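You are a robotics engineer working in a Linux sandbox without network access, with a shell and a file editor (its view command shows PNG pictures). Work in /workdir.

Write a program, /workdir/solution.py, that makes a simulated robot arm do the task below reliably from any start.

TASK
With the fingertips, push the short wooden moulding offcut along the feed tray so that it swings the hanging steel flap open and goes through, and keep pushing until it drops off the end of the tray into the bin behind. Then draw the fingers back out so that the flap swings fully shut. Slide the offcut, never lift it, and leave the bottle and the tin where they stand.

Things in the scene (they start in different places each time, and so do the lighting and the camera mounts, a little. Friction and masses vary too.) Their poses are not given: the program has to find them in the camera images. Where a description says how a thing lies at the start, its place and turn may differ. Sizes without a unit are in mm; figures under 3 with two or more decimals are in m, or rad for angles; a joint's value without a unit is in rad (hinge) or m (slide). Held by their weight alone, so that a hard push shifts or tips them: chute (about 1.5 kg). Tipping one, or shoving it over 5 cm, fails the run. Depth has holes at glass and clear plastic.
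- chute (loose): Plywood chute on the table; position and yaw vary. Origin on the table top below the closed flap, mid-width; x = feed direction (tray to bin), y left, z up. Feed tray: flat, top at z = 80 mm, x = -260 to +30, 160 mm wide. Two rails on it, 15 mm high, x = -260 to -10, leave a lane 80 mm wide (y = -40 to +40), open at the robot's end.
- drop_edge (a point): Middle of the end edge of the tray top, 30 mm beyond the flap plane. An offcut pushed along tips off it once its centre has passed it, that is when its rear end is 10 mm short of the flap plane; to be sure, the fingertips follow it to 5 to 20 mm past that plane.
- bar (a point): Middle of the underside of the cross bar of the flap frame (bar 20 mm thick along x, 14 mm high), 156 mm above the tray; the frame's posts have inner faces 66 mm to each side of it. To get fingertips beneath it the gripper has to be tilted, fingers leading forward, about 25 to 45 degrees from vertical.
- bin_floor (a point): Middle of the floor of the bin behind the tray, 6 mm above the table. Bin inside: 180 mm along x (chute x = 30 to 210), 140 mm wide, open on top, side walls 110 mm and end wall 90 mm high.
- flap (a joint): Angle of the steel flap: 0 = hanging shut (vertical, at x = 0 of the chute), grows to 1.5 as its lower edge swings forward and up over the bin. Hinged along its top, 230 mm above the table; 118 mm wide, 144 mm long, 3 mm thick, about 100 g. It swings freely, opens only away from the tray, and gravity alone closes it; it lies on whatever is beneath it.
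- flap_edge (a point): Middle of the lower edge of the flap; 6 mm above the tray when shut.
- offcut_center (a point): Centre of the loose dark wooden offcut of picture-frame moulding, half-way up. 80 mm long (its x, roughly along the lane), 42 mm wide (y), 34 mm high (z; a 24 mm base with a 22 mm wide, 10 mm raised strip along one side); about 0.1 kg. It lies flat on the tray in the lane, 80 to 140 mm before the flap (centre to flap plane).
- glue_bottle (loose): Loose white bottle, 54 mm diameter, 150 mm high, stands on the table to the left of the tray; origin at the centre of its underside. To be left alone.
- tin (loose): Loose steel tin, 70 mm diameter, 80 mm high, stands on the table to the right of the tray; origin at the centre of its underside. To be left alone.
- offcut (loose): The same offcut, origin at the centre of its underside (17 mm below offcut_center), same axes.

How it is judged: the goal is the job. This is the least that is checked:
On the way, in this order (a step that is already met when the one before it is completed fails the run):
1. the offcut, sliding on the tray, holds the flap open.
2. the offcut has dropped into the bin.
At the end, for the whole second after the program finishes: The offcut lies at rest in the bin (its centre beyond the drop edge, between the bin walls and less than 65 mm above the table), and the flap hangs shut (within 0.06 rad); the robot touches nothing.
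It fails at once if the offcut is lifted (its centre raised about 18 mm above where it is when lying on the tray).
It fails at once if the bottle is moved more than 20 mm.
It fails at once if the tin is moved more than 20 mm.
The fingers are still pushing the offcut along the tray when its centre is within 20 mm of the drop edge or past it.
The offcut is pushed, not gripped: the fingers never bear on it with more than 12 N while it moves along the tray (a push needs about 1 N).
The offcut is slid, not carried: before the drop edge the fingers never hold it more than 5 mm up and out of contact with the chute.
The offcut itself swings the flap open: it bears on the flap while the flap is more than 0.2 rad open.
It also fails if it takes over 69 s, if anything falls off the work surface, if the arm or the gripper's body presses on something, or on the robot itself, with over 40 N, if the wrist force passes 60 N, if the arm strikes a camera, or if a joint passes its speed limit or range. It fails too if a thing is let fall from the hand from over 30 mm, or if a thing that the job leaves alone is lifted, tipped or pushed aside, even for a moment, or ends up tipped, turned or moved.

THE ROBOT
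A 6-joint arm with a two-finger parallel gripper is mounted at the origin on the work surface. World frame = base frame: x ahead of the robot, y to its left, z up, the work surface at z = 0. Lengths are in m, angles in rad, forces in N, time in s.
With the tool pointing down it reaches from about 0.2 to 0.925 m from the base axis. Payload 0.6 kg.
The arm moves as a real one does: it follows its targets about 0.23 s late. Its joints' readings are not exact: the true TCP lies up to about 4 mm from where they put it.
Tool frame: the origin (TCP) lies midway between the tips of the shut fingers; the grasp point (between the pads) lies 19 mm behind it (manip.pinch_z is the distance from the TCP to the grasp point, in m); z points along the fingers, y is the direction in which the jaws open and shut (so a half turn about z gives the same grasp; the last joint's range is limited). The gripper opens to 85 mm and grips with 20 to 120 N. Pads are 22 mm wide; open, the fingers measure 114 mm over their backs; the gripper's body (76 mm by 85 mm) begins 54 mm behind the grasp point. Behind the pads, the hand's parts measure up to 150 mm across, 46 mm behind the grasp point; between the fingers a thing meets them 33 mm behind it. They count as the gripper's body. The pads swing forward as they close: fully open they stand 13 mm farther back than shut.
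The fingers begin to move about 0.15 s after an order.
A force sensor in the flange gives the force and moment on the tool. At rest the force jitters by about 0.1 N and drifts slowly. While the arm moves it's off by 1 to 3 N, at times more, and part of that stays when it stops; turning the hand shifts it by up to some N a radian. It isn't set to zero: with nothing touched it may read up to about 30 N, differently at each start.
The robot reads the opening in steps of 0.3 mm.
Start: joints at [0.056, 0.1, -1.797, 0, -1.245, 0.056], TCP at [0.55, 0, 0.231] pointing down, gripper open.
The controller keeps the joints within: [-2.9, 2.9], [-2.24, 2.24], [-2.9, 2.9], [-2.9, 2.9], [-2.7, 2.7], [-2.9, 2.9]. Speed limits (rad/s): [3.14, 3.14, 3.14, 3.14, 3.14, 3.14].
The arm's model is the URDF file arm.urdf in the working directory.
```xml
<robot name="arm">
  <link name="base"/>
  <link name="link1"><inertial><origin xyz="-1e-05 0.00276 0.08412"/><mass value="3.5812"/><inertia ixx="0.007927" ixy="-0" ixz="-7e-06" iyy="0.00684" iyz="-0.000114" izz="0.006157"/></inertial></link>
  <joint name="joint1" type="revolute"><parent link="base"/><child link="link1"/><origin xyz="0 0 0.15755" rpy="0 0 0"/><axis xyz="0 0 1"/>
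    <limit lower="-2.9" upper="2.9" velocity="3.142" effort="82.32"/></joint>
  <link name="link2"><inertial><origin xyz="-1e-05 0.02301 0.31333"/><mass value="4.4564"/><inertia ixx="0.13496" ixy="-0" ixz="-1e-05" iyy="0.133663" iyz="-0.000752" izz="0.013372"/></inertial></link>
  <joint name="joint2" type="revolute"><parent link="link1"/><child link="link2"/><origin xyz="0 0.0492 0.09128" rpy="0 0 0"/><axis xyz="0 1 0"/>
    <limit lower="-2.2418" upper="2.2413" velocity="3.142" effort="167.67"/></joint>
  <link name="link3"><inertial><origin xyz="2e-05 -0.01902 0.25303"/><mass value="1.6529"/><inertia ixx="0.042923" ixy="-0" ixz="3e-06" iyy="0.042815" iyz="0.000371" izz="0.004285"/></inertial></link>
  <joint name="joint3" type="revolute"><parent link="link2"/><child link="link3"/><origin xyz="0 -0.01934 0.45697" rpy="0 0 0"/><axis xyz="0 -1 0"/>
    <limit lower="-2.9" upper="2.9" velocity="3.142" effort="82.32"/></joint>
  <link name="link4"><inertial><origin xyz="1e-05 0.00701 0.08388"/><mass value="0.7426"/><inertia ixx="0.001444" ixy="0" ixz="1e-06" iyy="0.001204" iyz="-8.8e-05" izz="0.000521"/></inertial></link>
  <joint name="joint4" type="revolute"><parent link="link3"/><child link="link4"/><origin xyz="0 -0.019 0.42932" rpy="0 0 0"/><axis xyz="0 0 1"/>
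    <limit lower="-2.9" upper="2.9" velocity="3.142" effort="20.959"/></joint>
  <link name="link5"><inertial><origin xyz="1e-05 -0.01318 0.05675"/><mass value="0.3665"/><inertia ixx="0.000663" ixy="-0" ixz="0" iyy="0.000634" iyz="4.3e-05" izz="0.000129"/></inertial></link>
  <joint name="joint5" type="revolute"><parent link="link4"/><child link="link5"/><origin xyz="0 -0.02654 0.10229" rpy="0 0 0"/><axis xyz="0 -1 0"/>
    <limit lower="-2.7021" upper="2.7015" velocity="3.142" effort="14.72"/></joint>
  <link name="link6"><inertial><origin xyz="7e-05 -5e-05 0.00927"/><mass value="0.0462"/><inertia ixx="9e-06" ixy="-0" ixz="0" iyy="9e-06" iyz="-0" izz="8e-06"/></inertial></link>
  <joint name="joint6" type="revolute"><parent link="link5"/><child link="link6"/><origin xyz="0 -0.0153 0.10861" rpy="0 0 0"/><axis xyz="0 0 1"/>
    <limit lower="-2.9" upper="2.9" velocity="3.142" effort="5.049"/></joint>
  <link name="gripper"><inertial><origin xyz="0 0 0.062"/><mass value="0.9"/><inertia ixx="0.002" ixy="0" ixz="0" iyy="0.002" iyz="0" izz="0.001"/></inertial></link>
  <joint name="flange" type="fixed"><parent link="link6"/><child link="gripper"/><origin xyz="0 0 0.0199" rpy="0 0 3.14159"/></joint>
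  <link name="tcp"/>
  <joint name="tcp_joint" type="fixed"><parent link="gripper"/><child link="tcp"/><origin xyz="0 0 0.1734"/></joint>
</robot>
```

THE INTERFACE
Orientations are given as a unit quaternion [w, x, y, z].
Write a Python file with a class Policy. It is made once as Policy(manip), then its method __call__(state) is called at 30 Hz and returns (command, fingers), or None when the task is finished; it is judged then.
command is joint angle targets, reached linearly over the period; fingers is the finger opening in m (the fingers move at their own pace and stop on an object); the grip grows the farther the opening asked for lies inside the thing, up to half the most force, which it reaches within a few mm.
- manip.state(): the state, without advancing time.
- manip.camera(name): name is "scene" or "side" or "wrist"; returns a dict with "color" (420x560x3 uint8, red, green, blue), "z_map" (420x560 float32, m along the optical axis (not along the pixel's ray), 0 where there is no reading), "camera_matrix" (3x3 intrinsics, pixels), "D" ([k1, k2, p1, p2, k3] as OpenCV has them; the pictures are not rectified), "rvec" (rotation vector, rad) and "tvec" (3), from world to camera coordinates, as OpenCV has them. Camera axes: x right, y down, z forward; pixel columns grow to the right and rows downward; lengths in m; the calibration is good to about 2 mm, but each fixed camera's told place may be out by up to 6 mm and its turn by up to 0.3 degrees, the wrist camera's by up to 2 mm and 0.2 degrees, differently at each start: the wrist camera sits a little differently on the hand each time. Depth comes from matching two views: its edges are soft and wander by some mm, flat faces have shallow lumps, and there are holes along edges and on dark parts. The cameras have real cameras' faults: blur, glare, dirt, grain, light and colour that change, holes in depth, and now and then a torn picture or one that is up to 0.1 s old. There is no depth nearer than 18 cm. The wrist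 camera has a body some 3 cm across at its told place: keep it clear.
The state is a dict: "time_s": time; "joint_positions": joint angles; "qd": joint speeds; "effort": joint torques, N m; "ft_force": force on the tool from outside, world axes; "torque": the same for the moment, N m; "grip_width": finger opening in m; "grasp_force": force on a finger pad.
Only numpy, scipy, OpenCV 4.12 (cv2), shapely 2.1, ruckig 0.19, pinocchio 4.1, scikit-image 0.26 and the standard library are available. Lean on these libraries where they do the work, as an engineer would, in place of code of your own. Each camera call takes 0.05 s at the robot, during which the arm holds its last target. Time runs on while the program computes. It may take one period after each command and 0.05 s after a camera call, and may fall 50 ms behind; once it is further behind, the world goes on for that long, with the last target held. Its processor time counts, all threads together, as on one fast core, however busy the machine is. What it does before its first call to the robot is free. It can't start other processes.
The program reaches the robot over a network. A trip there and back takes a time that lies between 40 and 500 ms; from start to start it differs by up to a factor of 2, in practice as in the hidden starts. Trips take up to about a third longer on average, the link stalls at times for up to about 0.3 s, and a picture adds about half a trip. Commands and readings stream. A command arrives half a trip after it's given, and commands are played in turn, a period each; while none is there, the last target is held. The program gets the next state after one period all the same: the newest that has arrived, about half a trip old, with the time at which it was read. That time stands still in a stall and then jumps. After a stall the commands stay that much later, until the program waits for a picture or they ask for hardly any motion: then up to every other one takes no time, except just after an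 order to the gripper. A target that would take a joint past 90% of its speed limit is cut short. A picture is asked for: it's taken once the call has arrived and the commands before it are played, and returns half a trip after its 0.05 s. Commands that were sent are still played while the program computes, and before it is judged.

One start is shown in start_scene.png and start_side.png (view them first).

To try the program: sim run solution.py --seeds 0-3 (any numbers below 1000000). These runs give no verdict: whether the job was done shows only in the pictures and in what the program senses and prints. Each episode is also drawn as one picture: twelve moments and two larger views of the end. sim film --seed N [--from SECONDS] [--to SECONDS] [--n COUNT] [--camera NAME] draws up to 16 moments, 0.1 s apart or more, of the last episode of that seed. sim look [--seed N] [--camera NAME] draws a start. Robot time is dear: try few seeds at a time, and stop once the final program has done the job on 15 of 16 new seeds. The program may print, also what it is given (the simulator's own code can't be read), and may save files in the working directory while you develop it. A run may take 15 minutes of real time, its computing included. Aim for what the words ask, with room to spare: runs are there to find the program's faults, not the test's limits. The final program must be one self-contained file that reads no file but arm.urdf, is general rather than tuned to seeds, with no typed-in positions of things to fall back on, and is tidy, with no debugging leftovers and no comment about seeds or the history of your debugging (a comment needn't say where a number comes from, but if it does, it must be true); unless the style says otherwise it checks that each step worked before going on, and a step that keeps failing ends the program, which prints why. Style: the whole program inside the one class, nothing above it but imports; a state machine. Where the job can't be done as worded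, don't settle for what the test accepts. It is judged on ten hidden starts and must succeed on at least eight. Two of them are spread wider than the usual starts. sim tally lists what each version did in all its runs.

View /workdir/start_scene.png

View /workdir/start_side.png

```bash
cd /workdir; ls -la; cat arm.urdf | head -50; sim --help; sim run --help; sim look --help; sim film --help; nproc
```

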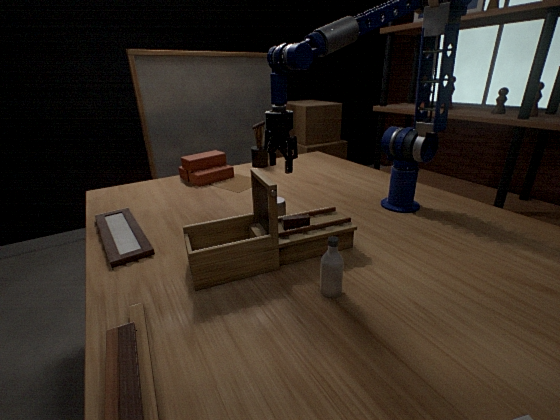

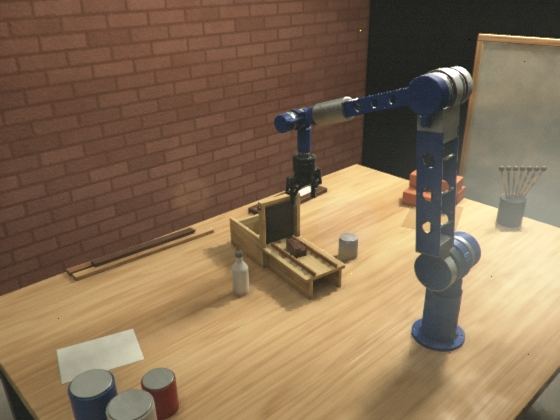

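```text
total 676
drwxr-xr-x  3 agent agent   4096 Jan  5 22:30 .
drwxr-xr-x 23 root  root    4096 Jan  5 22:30 ..
-rw-r--r--  1 agent agent   3026 Jan  1  1970 arm.urdf
drwxr-xr-x  2 agent agent   4096 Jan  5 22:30 pics
-rw-r--r--  1 agent agent 344062 Jan  1  1970 start_scene.png
-rw-r--r--  1 agent agent 330571 Jan  1  1970 start_side.png
<robot name="arm">
  <link name="base"/>
  <link name="link1"><inertial><origin xyz="-1e-05 0.00276 0.08412"/><mass value="3.5812"/><inertia ixx="0.007927" ixy="-0" ixz="-7e-06" iyy="0.00684" iyz="-0.000114" izz="0.006157"/></inertial></link>
  <joint name="joint1" type="revolute"><parent link="base"/><child link="link1"/><origin xyz="0 0 0.15755" rpy="0 0 0"/><axis xyz="0 0 1"/>
    <limit lower="-2.9" upper="2.9" velocity="3.142" effort="82.32"/></joint>
  <link name="link2"><inertial><origin xyz="-1e-05 0.02301 0.31333"/><mass value="4.4564"/><inertia ixx="0.13496" ixy="-0" ixz="-1e-05" iyy="0.133663" iyz="-0.000752" izz="0.013372"/></inertial></link>
  <joint name="joint2" type="revolute"><parent link="link1"/><child link="link2"/><origin xyz="0 0.0492 0.09128" rpy="0 0 0"/><axis xyz="0 1 0"/>
    <limit lower="-2.2418" upper="2.2413" velocity="3.142" effort="167.67"/></joint>
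  <link name="link3"><inertial><origin xyz="2e-05 -0.01902 0.25303"/><mass value="1.6529"/><inertia ixx="0.042923" ixy="-0" ixz="3e-06" iyy="0.042815" iyz="0.000371" izz="0.004285"/></inertial></link>
  <joint name="joint3" type="revolute"><parent link="link2"/><child link="link3"/><origin xyz="0 -0.01934 0.45697" rpy="0 0 0"/><axis xyz="0 -1 0"/>
    <limit lower="-2.9" upper="2.9" velocity="3.142" effort="82.32"/></joint>
  <link name="link4"><inertial><origin xyz="1e-05 0.00701 0.08388"/><mass value="0.7426"/><inertia ixx="0.001444" ixy="0" ixz="1e-06" iyy="0.001204" iyz="-8.8e-05" izz="0.000521"/></inertial></link>
  <joint name="joint4" type="revolute"><parent link="link3"/><child link="link4"/><origin xyz="0 -0.019 0.42932" rpy="0 0 0"/><axis xyz="0 0 1"/>
    <limit lower="-2.9" upper="2.9" velocity="3.142" effort="20.959"/></joint>
  <link name="link5"><inertial><origin xyz="1e-05 -0.01318 0.05675"/><mass value="0.3665"/><inertia ixx="0.000663" ixy="-0" ixz="0" iyy="0.000634" iyz="4.3e-05" izz="0.000129"/></inertial></link>
  <joint name="joint5" type="revolute"><parent link="link4"/><child link="link5"/><origin xyz="0 -0.02654 0.10229" rpy="0 0 0"/><axis xyz="0 -1 0"/>
    <limit lower="-2.7021" upper="2.7015" velocity="3.142" effort="14.72"/></joint>
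  <link name="link6"><inertial><origin xyz="7e-05 -5e-05 0.00927"/><mass value="0.0462"/><inertia ixx="9e-06" ixy="-0" ixz="0" iyy="9e-06" iyz="-0" izz="8e-06"/></inertial></link>
  <joint name="joint6" type="revolute"><parent link="link5"/><child link="link6"/><origin xyz="0 -0.0153 0.10861" rpy="0 0 0"/><axis xyz="0 0 1"/>
    <limit lower="-2.9" upper="2.9" velocity="3.142" effort="5.049"/></joint>
  <link name="gripper"><inertial><origin xyz="0 0 0.062"/><mass value="0.9"/><inertia ixx="0.002" ixy="0" ixz="0" iyy="0.002" iyz="0" izz="0.001"/></inertial></link>
  <joint name="flange" type="fixed"><parent link="link6"/><child link="gripper"/><origin xyz="0 0 0.0199" rpy="0 0 3.14159"/></joint>
  <link name="tcp"/>
  <joint name="tcp_joint" type="fixed"><parent link="gripper"/><child link="tcp"/><origin xyz="0 0 0.1734"/></joint>
</robot>usage: sim [-h] {run,look,film,tally} ...

positional arguments:
  {run,look,film,tally}

options:
  -h, --help            show this help message and exit
usage: sim run [-h] [--seeds SEEDS] [--film] program

positional arguments:
  program

options:
  -h, --help     show this help message and exit
  --seeds SEEDS
  --film
usage: sim look [-h] [--seed SEED] [--camera CAMERA]

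options:
  -h, --help       show this help message and exit
  --seed SEED
  --camera CAMERA
usage: sim film [-h] [--seed SEED] [--from START] [--to STOP] [--n N]
                [--camera CAMERA]

options:
  -h, --help       show this help message and exit
  --seed SEED
  --from START
  --to STOP
  --n N
  --camera CAMERA
4
```

```bash
cd /workdir; mkdir -p data; cat > probe.py <<'E'
import numpy as np, pickle, time
class Policy:
    def __init__(s, manip):
        s.m=manip
        print([a for a in dir(manip) if not a.startswith('_')], manip.pinch_z)
    def __call__(s, st):
        d={n:s.m.camera(n) for n in ('scene','side','wrist')}
        d['state']=s.m.state()
        print(st, d['state']['time_s'])
        fn='data/p_%d.pkl'%(int(abs(d['scene']['tvec'][0])*1e6))
        print(fn)
        pickle.dump(d,open(fn,'wb'))
        return None
E
sim run probe.py --seeds 0-5; ls data pics; sim look --seed 0 --camera wrist
```

```text
seed 0: ran (2.45 s)
  peaks (forces smoothed over 0.04 s; joint_speed as a share of its limit): {'wrist_N': 0.01, 'joint_speed': 0.0}
  printed:
    ['Unreachable', 'camera', 'pinch_z', 'state'] 0.0187
    {'time_s': 0.0, 'joint_positions': array([ 5.63991781e-02,  9.98118184e-02, -1.79711688e+00,  6.67300076e-05,
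           -1.24474829e+00,  5.63971652e-02]), 'qd': array([ 0.00147828, -0.00108367, -0.00277745, -0.00120577, -0.00261992,
           -0.00011129]), 'effort': array([ 4.51019438e-03, -1.90182502e+01,  1.48385363e+01, -4.69581935e-01,
            2.40960041e-02,  3.09408773e-03]), 'ft_force': array([  3.7114462 ,   6.87962124, -11.50717648]), 'torque': array([ 0.13137465, -0.095269  , -0.01322993]), 'grasp_force': 0.0, 'grip_width': 0.085408} 1.025
    data/p_462934.pkl
seed 1: ran (2.45 s)
  peaks (forces smoothed over 0.04 s; joint_speed as a share of its limit): {'wrist_N': 0.01, 'joint_speed': 0.0}
  printed:
    ['Unreachable', 'camera', 'pinch_z', 'state'] 0.0187
    {'time_s': 0.0, 'joint_positions': array([ 5.64004620e-02,  9.98129950e-02, -1.79711867e+00,  6.54519927e-05,
           -1.24474793e+00,  5.64005612e-02]), 'qd': array([-0.0005344 ,  0.00033513, -0.00234818, -0.00011557,  0.00298077,
            0.00242826]), 'effort': array([ 6.17952753e-03, -1.90283446e+01,  1.48423463e+01, -4.68438727e-01,
            3.26025542e-02,  7.18349739e-03]), 'ft_force': array([ 0.95437691, -6.73948418, -2.97216303]), 'torque': array([-0.00649808,  0.05126256, -0.09825235]), 'grasp_force': 0.0, 'grip_width': 0.085408} 1.0333
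    data/p_501861.pkl
seed 2: ran (2.39 s)
  peaks (forces smoothed over 0.04 s; joint_speed as a share of its limit): {'wrist_N': 0.01, 'joint_speed': 0.0}
  printed:
    ['Unreachable', 'camera', 'pinch_z', 'state'] 0.0187
    {'time_s': 0.0, 'joint_positions': array([ 5.64021902e-02,  9.98130390e-02, -1.79711785e+00,  6.66102774e-05,
           -1.24474932e+00,  5.64015913e-02]), 'qd': array([-0.00089736, -0.00148204,  0.00198805,  0.00105568,  0.00157049,
           -0.00225141]), 'effort': array([ 4.53784863e-03, -1.90351302e+01,  1.48382355e+01, -4.69735397e-01,
            2.47945059e-02, -5.53021716e-03]), 'ft_force': array([-0.27976411, -2.41939768, -9.92330096]), 'torque': array([ 0.17025998, -0.01643739,  0.00105877]), 'grasp_force': 0.0, 'grip_width': 0.085408} 0.9667
    data/p_479535.pkl
seed 3: ran (2.51 s)
  peaks (forces smoothed over 0.04 s; joint_speed as a share of its limit): {'wrist_N': 0.01, 'joint_speed': 0.0}
  printed:
    ['Unreachable', 'camera', 'pinch_z', 'state'] 0.0187
    {'time_s': 0.0, 'joint_positions': array([ 5.64009449e-02,  9.98128080e-02, -1.79711913e+00,  6.64643674e-05,
           -1.24474620e+00,  5.63998847e-02]), 'qd': array([-0.00137667,  0.00127628,  0.00045573,  0.00163505, -0.00076805,
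           -0.00156792]), 'effort': array([-1.90509801e-03, -1.90465307e+01,  1.48365012e+01, -4.61099029e-01,
            2.84270966e-02, -1.08904010e-03]), 'ft_force': array([3.30223063, 0.11286741, 0.55477645]), 'torque': array([-0.00967725, -0.04497411,  0.01474292]), 'grasp_force': 0.0, 'grip_width': 0.085408} 1.0833
    data/p_497618.pkl
seed 4: ran (2.23 s)
  peaks (forces smoothed over 0.04 s; joint_speed as a share of its limit): {'wrist_N': 0.01, 'joint_speed': 0.0}
  printed:
    ['Unreachable', 'camera', 'pinch_z', 'state'] 0.0187
    {'time_s': 0.0, 'joint_positions': array([ 5.64007646e-02,  9.98130491e-02, -1.79711821e+00,  6.74938724e-05,
           -1.24474766e+00,  5.63997972e-02]), 'qd': array([-0.00029524,  0.00051128, -0.00069064, -0.0012936 , -0.00153642,
            0.00058104]), 'effort': array([ 3.19535029e-03, -1.90411030e+01,  1.48364667e+01, -4.66682673e-01,
            1.79101126e-02, -4.19761024e-03]), 'ft_force': array([-8.3615667 , -0.8140969 , -2.46328794]), 'torque': array([-0.00588544,  0.22817348, -0.03481115]), 'grasp_force': 0.0, 'grip_width': 0.085408} 0.8417
    data/p_447427.pkl
seed 5: ran (2.43 s)
  peaks (forces smoothed over 0.04 s; joint_speed as a share of its limit): {'wrist_N': 0.01, 'joint_speed': 0.0}
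  printed:
    ['Unreachable', 'camera', 'pinch_z', 'state'] 0.0187
    {'time_s': 0.0, 'joint_positions': array([ 5.64010417e-02,  9.98116877e-02, -1.79711854e+00,  6.45063924e-05,
           -1.24474742e+00,  5.63981839e-02]), 'qd': array([ 0.00081373,  0.00289376, -0.00128174, -0.00259217,  0.00070394,
           -0.00015705]), 'effort': array([ 3.95679068e-03, -1.90552118e+01,  1.48287563e+01, -4.63134611e-01,
            1.58440163e-02,  3.59877938e-03]), 'ft_force': array([ 1.46871245, -8.05339862, -1.61285791]), 'torque': array([-0.56552685, -0.13303313,  0.13525889]), 'grasp_force': 0.0, 'grip_width': 0.085408} 1.0167
    data/p_499463.pkl
6 run
data:
p_447427.pkl
p_462934.pkl
p_479535.pkl
p_497618.pkl
p_499463.pkl
p_501861.pkl

pics:
picture: /workdir/pics/look_1.png
```

```bash
cd /workdir; i=0; for n in 462934 501861 479535 497618 447427 499463; do mv data/p_$n.pkl data/s$i.pkl; i=$((i+1)); done
cat > common.py <<'E'
import numpy as np, cv2, pickle, pinocchio as pin
np.set_printoptions(precision=4,suppress=True)
model=pin.buildModelFromUrdf('arm.urdf'); data=model.createData()
def fk(q):
    pin.framesForwardKinematics(model,data,np.array(q)); return data.oMf[model.getFrameId('tcp')].homogeneous.copy()
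def cloud(c):
    z=c['z_map'];h,w=z.shape
    uv=np.stack(np.meshgrid(np.arange(w),np.arange(h)),-1).reshape(-1,1,2).astype(np.float32)
    n=cv2.undistortPoints(uv,np.array(c['camera_matrix']),np.array(c['D'])).reshape(h,w,2)
    P=np.dstack([n*z[...,None],z]);R=cv2.Rodrigues(np.array(c['rvec']))[0]
    return (P-np.array(c['tvec']))@R, z>0
def campose(c):
    R=cv2.Rodrigues(np.array(c['rvec']))[0];T=np.eye(4);T[:3,:3]=R.T;T[:3,3]=-R.T@np.array(c['tvec']);return T
E
cat > v1.py <<'E'
from common import *
rows=[]
for i in range(6):
    d=pickle.load(open(f'data/s{i}.pkl','rb'))
    if i<2:
        for n in ('scene','side','wrist'): print(n,d[n]['camera_matrix'],d[n]['D'],campose(d[n]),sep='\n')
    print(np.linalg.inv(fk(d['state']['joint_positions']))@campose(d['wrist']))
    r=[]
    for n in ('scene','side'):
        P,ok=cloud(d[n]);P=P[ok];P=P[P[:,2]<.3];P=P[np.argsort(P[:,2])]
        im=np.zeros((420,420),np.uint8);u=((.42-P[:,1])/.002).astype(int);v=((1.04-P[:,0])/.002).astype(int)
        k=(u>=0)&(u<420)&(v>=0)&(v<420);im[v[k],u[k]]=np.clip(P[k,2]*900+25,1,255)
        r.append(cv2.applyColorMap(im,cv2.COLORMAP_TURBO))
    r.append(d['wrist']['color'][...,::-1]);r.append(d['side']['color'][...,::-1])
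    rows.append(np.hstack(r))
cv2.imwrite('a.png',np.vstack(rows[:3]));cv2.imwrite('b.png',np.vstack(rows[3:]))
E
python3 v1.py
```

View /workdir/a.png

View /workdir/b.png

```text
scene
[[303.6075   0.     281.7342]
 [  0.     303.6075 205.93  ]
 [  0.       0.       1.    ]]
[0. 0. 0. 0. 0.]
[[-0.8427  0.2204 -0.4911  0.9977]
 [ 0.5383  0.3579 -0.763   0.6948]
 [ 0.0076 -0.9074 -0.4202  0.516 ]
 [ 0.      0.      0.      1.    ]]
side
[[529.4333   0.     294.2   ]
 [  0.     529.4333 221.9833]
 [  0.       0.       1.    ]]
[-0.0024  0.      0.      0.      0.    ]
[[-0.6993 -0.3216  0.6385 -0.5901]
 [-0.7148  0.3227 -0.6204  1.1552]
 [-0.0066 -0.8902 -0.4555  0.9763]
 [ 0.      0.      0.      1.    ]]
wrist
[[204.4507   0.     283.2572]
 [  0.     204.001  213.4094]
 [  0.       0.       1.    ]]
[0. 0. 0. 0. 0.]
[[-0.0003 -0.9616 -0.2744  0.6201]
 [-1.     -0.      0.0011  0.0056]
 [-0.001   0.2744 -0.9616  0.3753]
 [ 0.      0.      0.      1.    ]]
[[-0.0002 -0.9616 -0.2744  0.0701]
 [ 1.      0.     -0.001  -0.0055]
 [ 0.001  -0.2744  0.9616 -0.144 ]
 [ 0.      0.      0.      1.    ]]
scene
[[303.6075   0.     281.7342]
 [  0.     303.6075 205.93  ]
 [  0.       0.       1.    ]]
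[0. 0. 0. 0. 0.]
[[-0.8653  0.2314 -0.4446  0.9819]
 [ 0.5008  0.3631 -0.7857  0.7155]
 [-0.0204 -0.9026 -0.4301  0.5164]
 [ 0.      0.      0.      1.    ]]
side
[[529.4333   0.     294.2   ]
 [  0.     529.4333 221.9833]
 [  0.       0.       1.    ]]
[-0.0024  0.      0.      0.      0.    ]
[[-0.7065 -0.3184  0.6321 -0.5736]
 [-0.7078  0.3214 -0.6291  1.1526]
 [-0.0029 -0.8918 -0.4524  0.9721]
 [ 0.      0.      0.      1.    ]]
wrist
[[204.4507   0.     283.2572]
 [  0.     204.001  213.4094]
 [  0.       0.       1.    ]]
[0. 0. 0. 0. 0.]
[[-0.0003 -0.9616 -0.2744  0.6201]
 [-1.     -0.      0.0011  0.0056]
 [-0.001   0.2744 -0.9616  0.3753]
 [ 0.      0.      0.      1.    ]]
[[-0.0002 -0.9616 -0.2744  0.0701]
 [ 1.      0.     -0.001  -0.0055]
 [ 0.001  -0.2744  0.9616 -0.144 ]
 [ 0.      0.      0.      1.    ]]
[[-0.0002 -0.9616 -0.2744  0.0701]
 [ 1.      0.     -0.001  -0.0055]
 [ 0.001  -0.2744  0.9616 -0.144 ]
 [ 0.      0.      0.      1.    ]]
[[-0.0002 -0.9616 -0.2744  0.0701]
 [ 1.      0.     -0.001  -0.0055]
 [ 0.001  -0.2744  0.9616 -0.144 ]
 [ 0.      0.      0.      1.    ]]
[[-0.0002 -0.9616 -0.2744  0.0701]
 [ 1.      0.     -0.001  -0.0055]
 [ 0.001  -0.2744  0.9616 -0.144 ]
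 [ 0.      0.      0.      1.    ]]
[[-0.0002 -0.9616 -0.2744  0.0701]
 [ 1.      0.     -0.001  -0.0055]
 [ 0.001  -0.2744  0.9616 -0.144 ]
 [ 0.      0.      0.      1.    ]]
```

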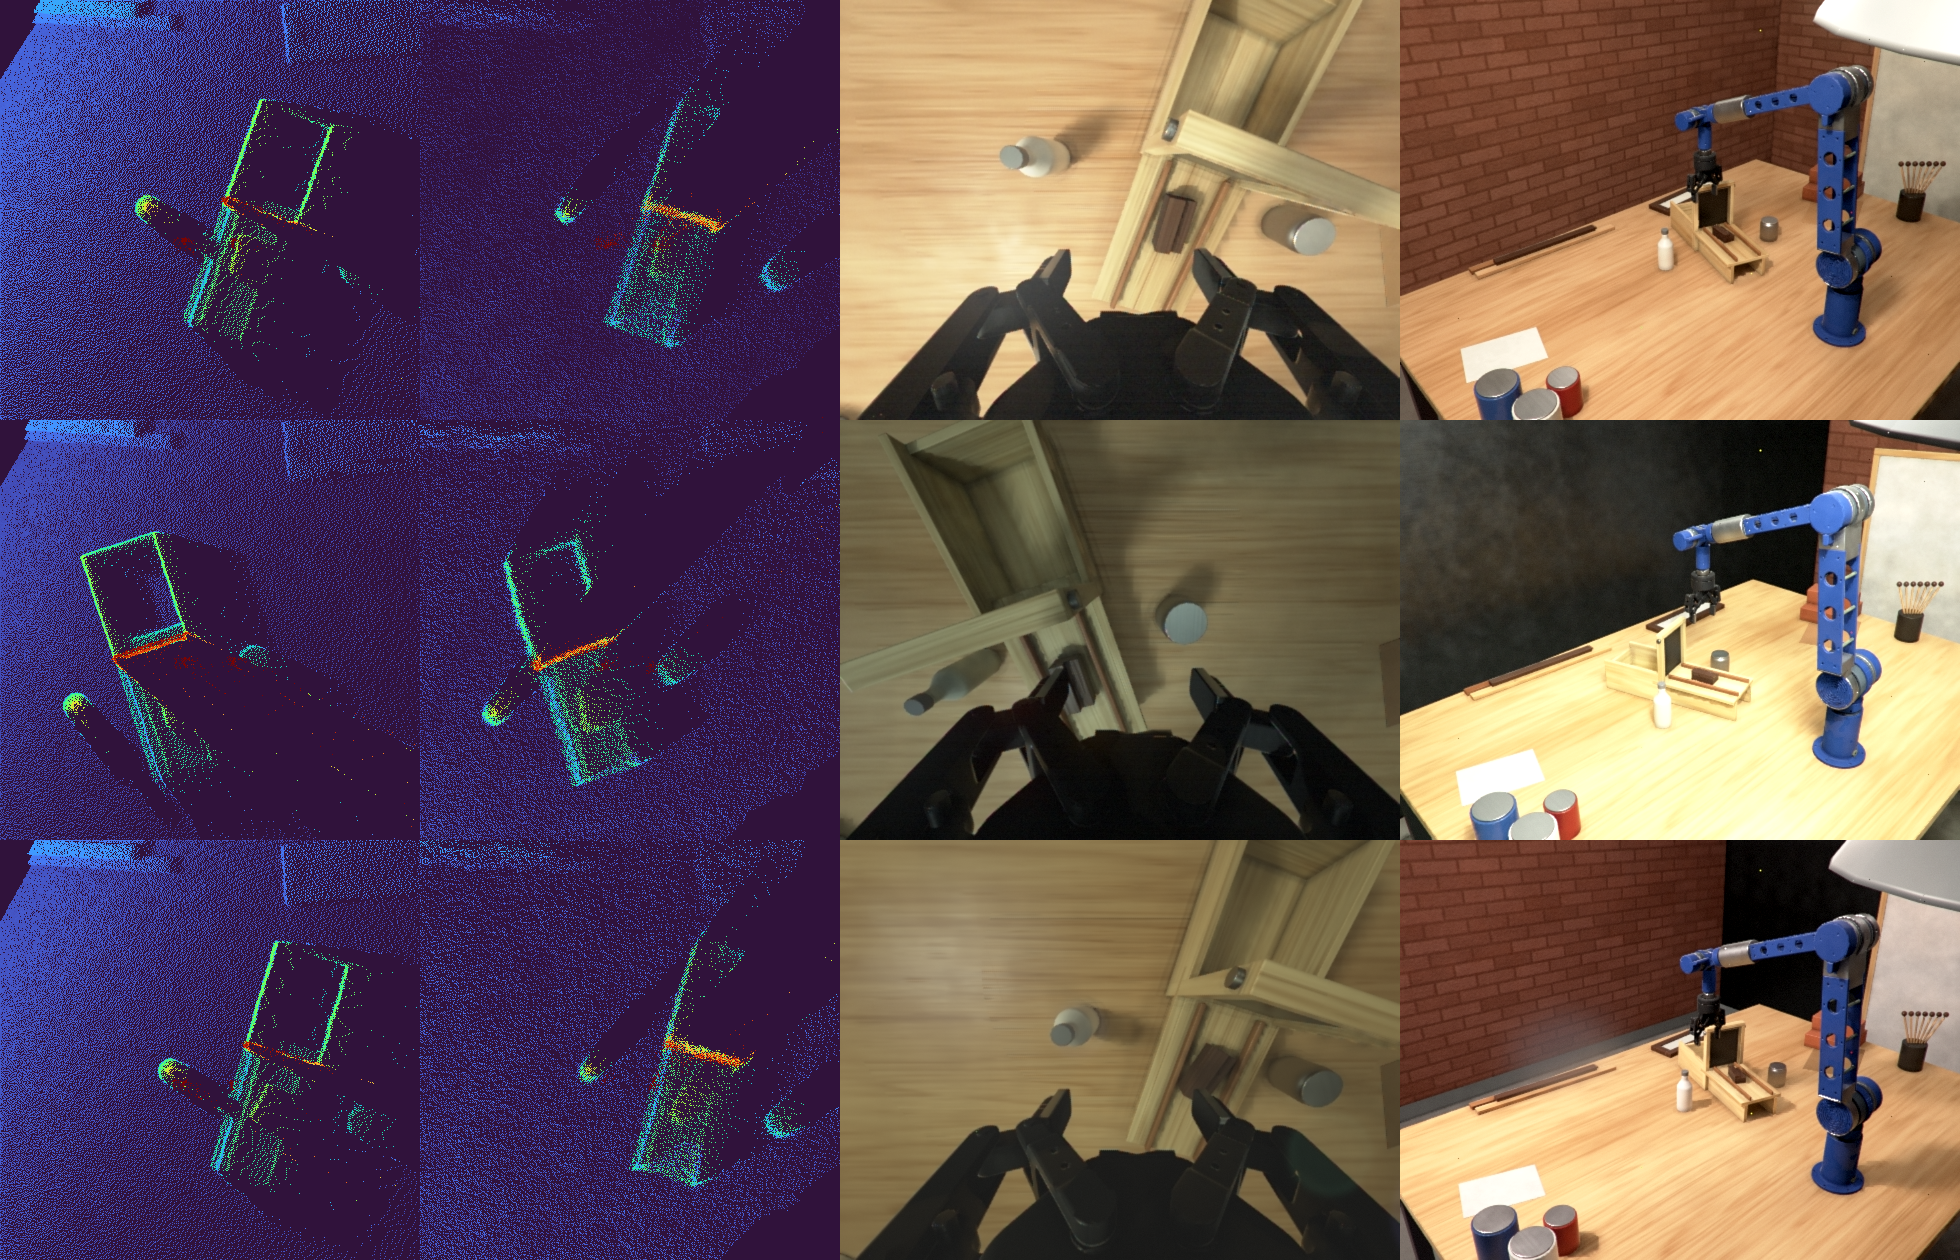

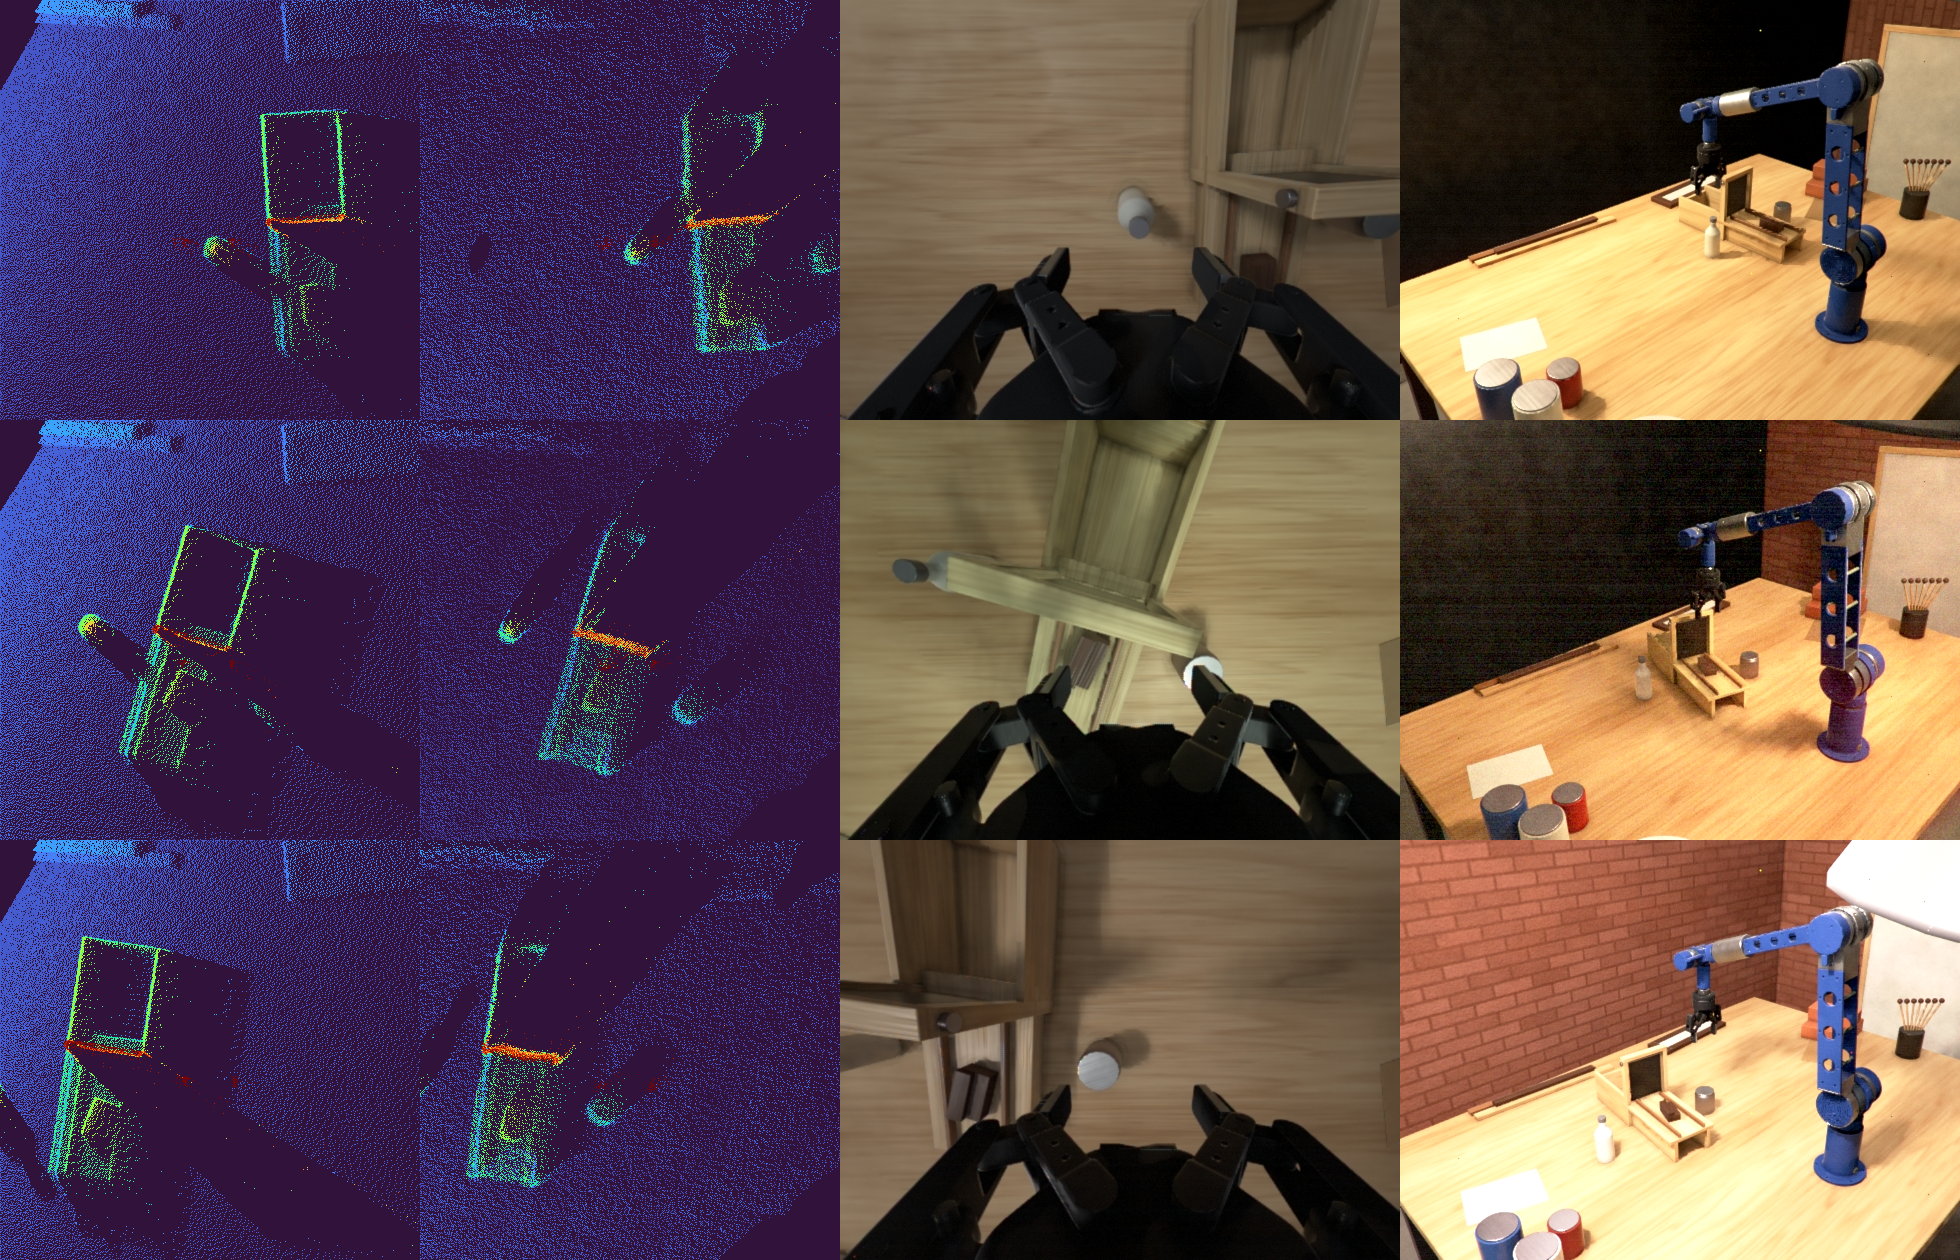

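```bash
cd /workdir; cat > k.py <<'E'
from common import *
from scipy.spatial.transform import Rotation as Ro
fid=model.getFrameId('tcp')
def ik(T,q):
    q=q.copy()
    for i in range(200):
        M=pin.SE3(fk(q)); e=pin.log6(M.actInv(pin.SE3(T))).vector
        if np.linalg.norm(e)<1e-6: return q
        J=pin.computeFrameJacobian(model,data,q,fid); d=J.T@np.linalg.solve(J@J.T+1e-5*np.eye(6),e); q+=d*min(1,.2/abs(d).max())
    return q*np.nan
q0=np.array([0.056, 0.1, -1.797, 0, -1.245, 0.056]); print(fk(q0))
for t in (25,35,45):
    a=np.radians(t); print('tilt',t,'camera-forward centre x,z in chute',.008+.07*np.cos(a)-.144*np.sin(a),.093+.144*np.cos(a)+.07*np.sin(a))
for tilt in (30,35,45):
  for ox,oy,yaw in [(.6,0,0),(.6,0,5),(.6,0,10),(.55,0,0),(.7,0,0),(.6,.25,-25),(.55,-.25,30)]:
    out=[];q=q0.copy()
    for x in (-.21,-.1,.01):
        T=np.eye(4);Rz=Ro.from_euler('z',yaw,degrees=True)
        T[:3,:3]=(Rz*Ro.from_euler('y',-tilt,degrees=True)*Ro.from_euler('x',180,degrees=True)).as_matrix();T[:3,3]=Rz.apply([x,0,.093])+[ox,oy,0]
        q=ik(T,q);out.append(np.round(q[1:],2))
    print(tilt,ox,oy,yaw,*out)
E
python3 k.py
```

```text
[[ 1.      0.     -0.0004  0.5499]
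 [ 0.     -1.     -0.     -0.0002]
 [-0.0004  0.     -1.      0.2313]
 [ 0.      0.      0.      1.    ]]
tilt 25 camera-forward centre x,z in chute 0.01058451540190479 0.25309159965512656
tilt 35 camera-forward centre x,z in chute -0.017254363734321182 0.25110824492218803
tilt 45 camera-forward centre x,z in chute -0.0443259018078045 0.24432085117392116
30 0.6 0 0 [-0.45 -2.64 -0.15 -0.43  0.25] [-0.12 -2.41 -0.14 -0.33  0.21] [ 0.12 -2.17 -0.1  -0.33  0.16]
30 0.6 0 5 [-0.43 -2.62  0.11 -0.44 -0.17] [-0.11 -2.39  0.09 -0.34 -0.14] [ 0.12 -2.15  0.07 -0.34 -0.11]
30 0.6 0 10 [-0.4  -2.58  0.34 -0.48 -0.57] [-0.1  -2.37  0.29 -0.38 -0.46] [ 0.13 -2.14  0.23 -0.37 -0.35]
30 0.55 0 0 [-0.66 -2.74 -0.16 -0.54  0.27] [-0.25 -2.52 -0.15 -0.35  0.23] [ 0.02 -2.28 -0.12 -0.32  0.18]
30 0.7 0 0 [-0.14 -2.44 -0.14 -0.33  0.21] [ 0.1  -2.19 -0.11 -0.33  0.16] [ 0.31 -1.93 -0.08 -0.38  0.12]
30 0.6 0.25 -25 [ 0.18 -2.15 -0.7  -0.88  1.93] [ 0.23 -2.08 -0.73 -0.79  1.76] [ 0.32 -1.96 -0.72 -0.72  1.58]
30 0.55 -0.25 30 [ 0.19 -2.04  0.63 -1.   -1.92] [ 0.21 -2.01  0.67 -0.9  -1.74] [ 0.27 -1.94  0.67 -0.82 -1.56]
35 0.6 0 0 [-0.49 -2.71 -0.25 -0.33  0.35] [-0.14 -2.48 -0.26 -0.2   0.33] [ 0.1  -2.23 -0.2  -0.2   0.26]
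35 0.6 0 5 [-0.48 -2.67  0.17 -0.35 -0.24] [-0.14 -2.44  0.17 -0.23 -0.22] [ 0.11 -2.21  0.13 -0.22 -0.17]
35 0.6 0 10 [-0.43 -2.62  0.51 -0.42 -0.76] [-0.12 -2.41  0.49 -0.29 -0.67] [ 0.11 -2.18  0.39 -0.27 -0.52]
35 0.55 0 0 [-0.74 -2.81 -0.23 -0.48  0.35] [-0.28 -2.59 -0.26 -0.24  0.34] [-0.   -2.35 -0.24 -0.19  0.3 ]
35 0.7 0 0 [-0.17 -2.5  -0.26 -0.21  0.33] [ 0.08 -2.26 -0.21 -0.2   0.26] [ 0.29 -2.   -0.14 -0.24  0.18]
35 0.6 0.25 -25 [ 0.19 -2.17 -0.81 -0.91  2.05] [ 0.24 -2.12 -0.87 -0.8   1.9 ] [ 0.32 -2.01 -0.89 -0.71  1.75]
35 0.55 -0.25 30 [ 0.21 -2.04  0.73 -1.04 -2.02] [ 0.22 -2.02  0.78 -0.93 -1.87] [ 0.27 -1.95  0.8  -0.83 -1.7 ]
45 0.6 0 0 [-0.56 -2.86 -0.84 -0.09  0.91] [nan nan nan nan nan] [nan nan nan nan nan]
45 0.6 0 5 [-0.53 -2.74  0.65 -0.2  -0.76] [-0.15 -2.48  1.28 -0.13 -1.41] [ 0.09 -2.24  1.31 -0.1  -1.41]
45 0.6 0 10 [-0.46 -2.68  1.07 -0.4  -1.41] [-0.14 -2.46  1.34 -0.26 -1.6 ] [ 0.1  -2.23  1.36 -0.19 -1.55]
45 0.55 0 0 [-0.9  -2.94 -0.45 -0.35  0.58] [nan nan nan nan nan] [nan nan nan nan nan]
45 0.7 0 0 [nan nan nan nan nan] [nan nan nan nan nan] [nan nan nan nan nan]
45 0.6 0.25 -25 [ 0.25 -2.2  -1.   -0.99  2.27] [ 0.28 -2.17 -1.13 -0.86  2.18] [ 0.34 -2.08 -1.21 -0.75  2.07]
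45 0.55 -0.25 30 [ 0.28 -2.03  0.88 -1.14 -2.2 ] [ 0.27 -2.04  0.98 -1.01 -2.09] [ 0.31 -1.99  1.05 -0.89 -1.97]
```

```bash
cd /workdir; cat > base.py <<'E'
from collections import deque

import cv2
import numpy as np
import pinocchio as pin
from scipy import ndimage
from scipy.optimize import least_squares
from scipy.spatial.transform import Rotation

class Policy:
    CHUTE = 1e-3 * np.array([
        [-260, 30, -80, 80, 70, 80],
        [-260, -10, 40, 50, 80, 95], [-260, -10, -50, -40, 80, 95],
        [-260, 30, 70, 80, 0, 70], [-260, 30, -80, -70, 0, 70],
        [-10, 10, 66, 80, 80, 236], [-10, 10, -80, -66, 80, 236],
        [-10, 10, -80, 80, 236, 250],
        [-1.5, 1.5, -59, 59, 86, 230],
        [30, 218, 70, 78, 0, 110], [30, 218, -78, -70, 0, 110],
        [210, 218, -70, 70, 0, 90]])
    def __init__(self, manip):
        self.manip=manip
        self.model=pin.buildModelFromUrdf('arm.urdf'); self.data=self.model.createData(); self.tcp=self.model.getFrameId('tcp')
    @staticmethod
    def cloud(c):
        z=c['z_map'];v,u=np.nonzero(z>0)
        n=cv2.undistortPoints(np.c_[u,v].astype(np.float32)[:,None],np.array(c['camera_matrix']),np.array(c['D']))[:,0]
        P=np.c_[n,np.ones(len(n))]*z[v,u,None]
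        return (P-np.array(c['tvec']))@cv2.Rodrigues(np.array(c['rvec']))[0]
    @staticmethod
    def local(P,pose):
        return (P-pose[:3])@pin.rpy.rpyToMatrix(0,0,pose[3])
    @staticmethod
    def dist(P,B):
        d=np.maximum(B[:,::2]-P[:,None],P[:,None]-B[:,1::2])
        return (np.linalg.norm(np.maximum(d,0),axis=2)+np.minimum(d.max(2),0)).min(1)
    def fit(self,P,pose,scales,n):
        P=P[::max(1,len(P)//n)]
        for s in scales:
            pose=least_squares(lambda p:self.dist(self.local(P,p),self.CHUTE),pose,loss='cauchy',f_scale=s,x_scale=[1,1,1,5],max_nfev=15).x
        return pose,np.mean(abs(self.dist(self.local(P,pose),self.CHUTE))<2*s)
    def coarse(self,P):
        r=np.hypot(P[:,0],P[:,1]);P=P[(r>.2)&(r<1.1)&(P[:,2]>.03)&(P[:,2]<.225)]
        H=P[P[:,2]>.17];c=((H[:,:2]+1.1)/.02).astype(int);g=np.zeros((110,110),int);np.add.at(g,tuple(c.T),1)
        lab,n=ndimage.label(g>=4,np.ones((3,3)));best=(0,None)
        for k in range(1,n+1):
            Q=H[lab[tuple(c.T)]==k,:2]
            if len(Q)<40: continue
            w,V=np.linalg.eigh(np.cov(Q.T))
            if not .025<w[1]**.5<.07: continue
            m=Q.mean(0);a=V[:,0]*np.sign(V[:,0]@m);pose=np.r_[m,0,np.arctan2(a[1],a[0])]
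            L=self.local(P,pose);pose,sc=self.fit(P[(abs(L[:,0])<.28)&(abs(L[:,1])<.12)],pose,(.015,.005),800)
            print('cand',pose,sc)
            if sc>best[0]:best=(sc,pose)
        return best[1]
    def fk(self,q):
        pin.framesForwardKinematics(self.model,self.data,q);return self.data.oMf[self.tcp].copy()
    def ik(self,T,q):
        for i in range(100):
            e=pin.log6(self.fk(q).actInv(T)).vector
            if np.linalg.norm(e)<1e-5: return q
            J=pin.computeFrameJacobian(self.model,self.data,q,self.tcp); d=J.T@np.linalg.solve(J@J.T+1e-6*np.eye(6),e); q=q+d*min(1,.2/abs(d).max())
        raise RuntimeError
    def pose(self,p,tilt,roll):
        Rz=pin.rpy.rpyToMatrix(0,0,self.ch[3])
        return pin.SE3(Rz@Rotation.from_euler('YXZ',[-tilt,np.pi,roll]).as_matrix(),Rz@np.array(p)+self.ch[:3])
    def move(self,T,dur,g):
        q1=self.ik(T,self.q);q0=self.q
        for s in np.linspace(0,1,int(dur*30)):
            self.q=q0+(q1-q0)*s*s*(3-2*s);yield self.q,g
    def run(self,st):
        import pickle
        self.q=st['joint_positions'];d={n:self.manip.camera(n) for n in ('scene','side')}
        self.ch=self.coarse(np.vstack([self.cloud(c) for c in d.values()]));d['ch']=self.ch
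        T=self.fk(self.q);T.translation[2]=.31
        yield from self.move(T,1,.085)
        roll=np.pi/2*np.sign(self.ch[3]-np.arctan2(self.ch[1],self.ch[0]))
        for name,p,t in (('a',[-.13,0,.31],0),('b',[-.13,0,.2],.35),('c',[-.17,0,.15],.45),(None,[-.13,0,.31],0),('d',[.12,0,.31],0)):
            yield from self.move(self.pose(p,t,roll),2,0)
            for i in range(20): yield self.q,0
            if name: d[name]=[self.manip.camera('wrist') for i in range(3)]; d['q'+name]=self.manip.state()['joint_positions'];print(self.q-d['q'+name])
        fn='data/w_%d.pkl'%(int(abs(d['scene']['tvec'][0])*1e6));print(fn);pickle.dump(d,open(fn,'wb'))
    g=None
    def __call__(self,st):
        self.g=self.g or self.run(st)
        return next(self.g,None)
E
cat > t.py <<'E'
from common import *
import base,time
p=base.Policy(None)
for i in range(6):
    d=pickle.load(open(f'data/s{i}.pkl','rb'));t=time.time()
    print(i,p.coarse(np.vstack([p.cloud(d[n]) for n in ('scene','side')])),time.time()-t)
E
python3 t.py
```

```text
cand [ 0.1821 -0.8749 -0.0005 -0.5465] 0.7238001958863859
cand [ 0.6096 -0.1058  0.0026 -0.3258] 0.9180124223602485
0 [ 0.6096 -0.1058  0.0026 -0.3258] 0.4883420467376709
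cand [ 0.1838 -0.8795  0.023  -0.5842] 0.7502401536983669
cand [0.5827 0.1135 0.0057 0.3261] 0.9262782401902497
1 [0.5827 0.1135 0.0057 0.3261] 0.5295615196228027
cand [ 0.1804 -0.8737  0.033  -0.5436] 0.7649442755825735
cand [ 0.6104 -0.1498  0.0099 -0.2696] 0.9390986601705238
2 [ 0.6104 -0.1498  0.0099 -0.2696] 0.5123281478881836
cand [ 0.182  -0.879   0.0296 -0.5401] 0.7197851387645479
cand [ 0.598  -0.1977  0.0118  0.0761] 0.9172661870503597
3 [ 0.598  -0.1977  0.0118  0.0761] 0.5207781791687012
cand [ 0.1799 -0.8743  0.0142 -0.5995] 0.724952741020794
cand [ 0.597   0.0315  0.0051 -0.2821] 0.9291044776119403
4 [ 0.597   0.0315  0.0051 -0.2821] 0.4490227699279785
cand [ 0.1882 -0.879   0.0321 -0.5504] 0.7635514018691589
cand [ 0.6162  0.2079  0.014  -0.1121] 0.9402241594022416
5 [ 0.6162  0.2079  0.014  -0.1121] 0.44227099418640137
```

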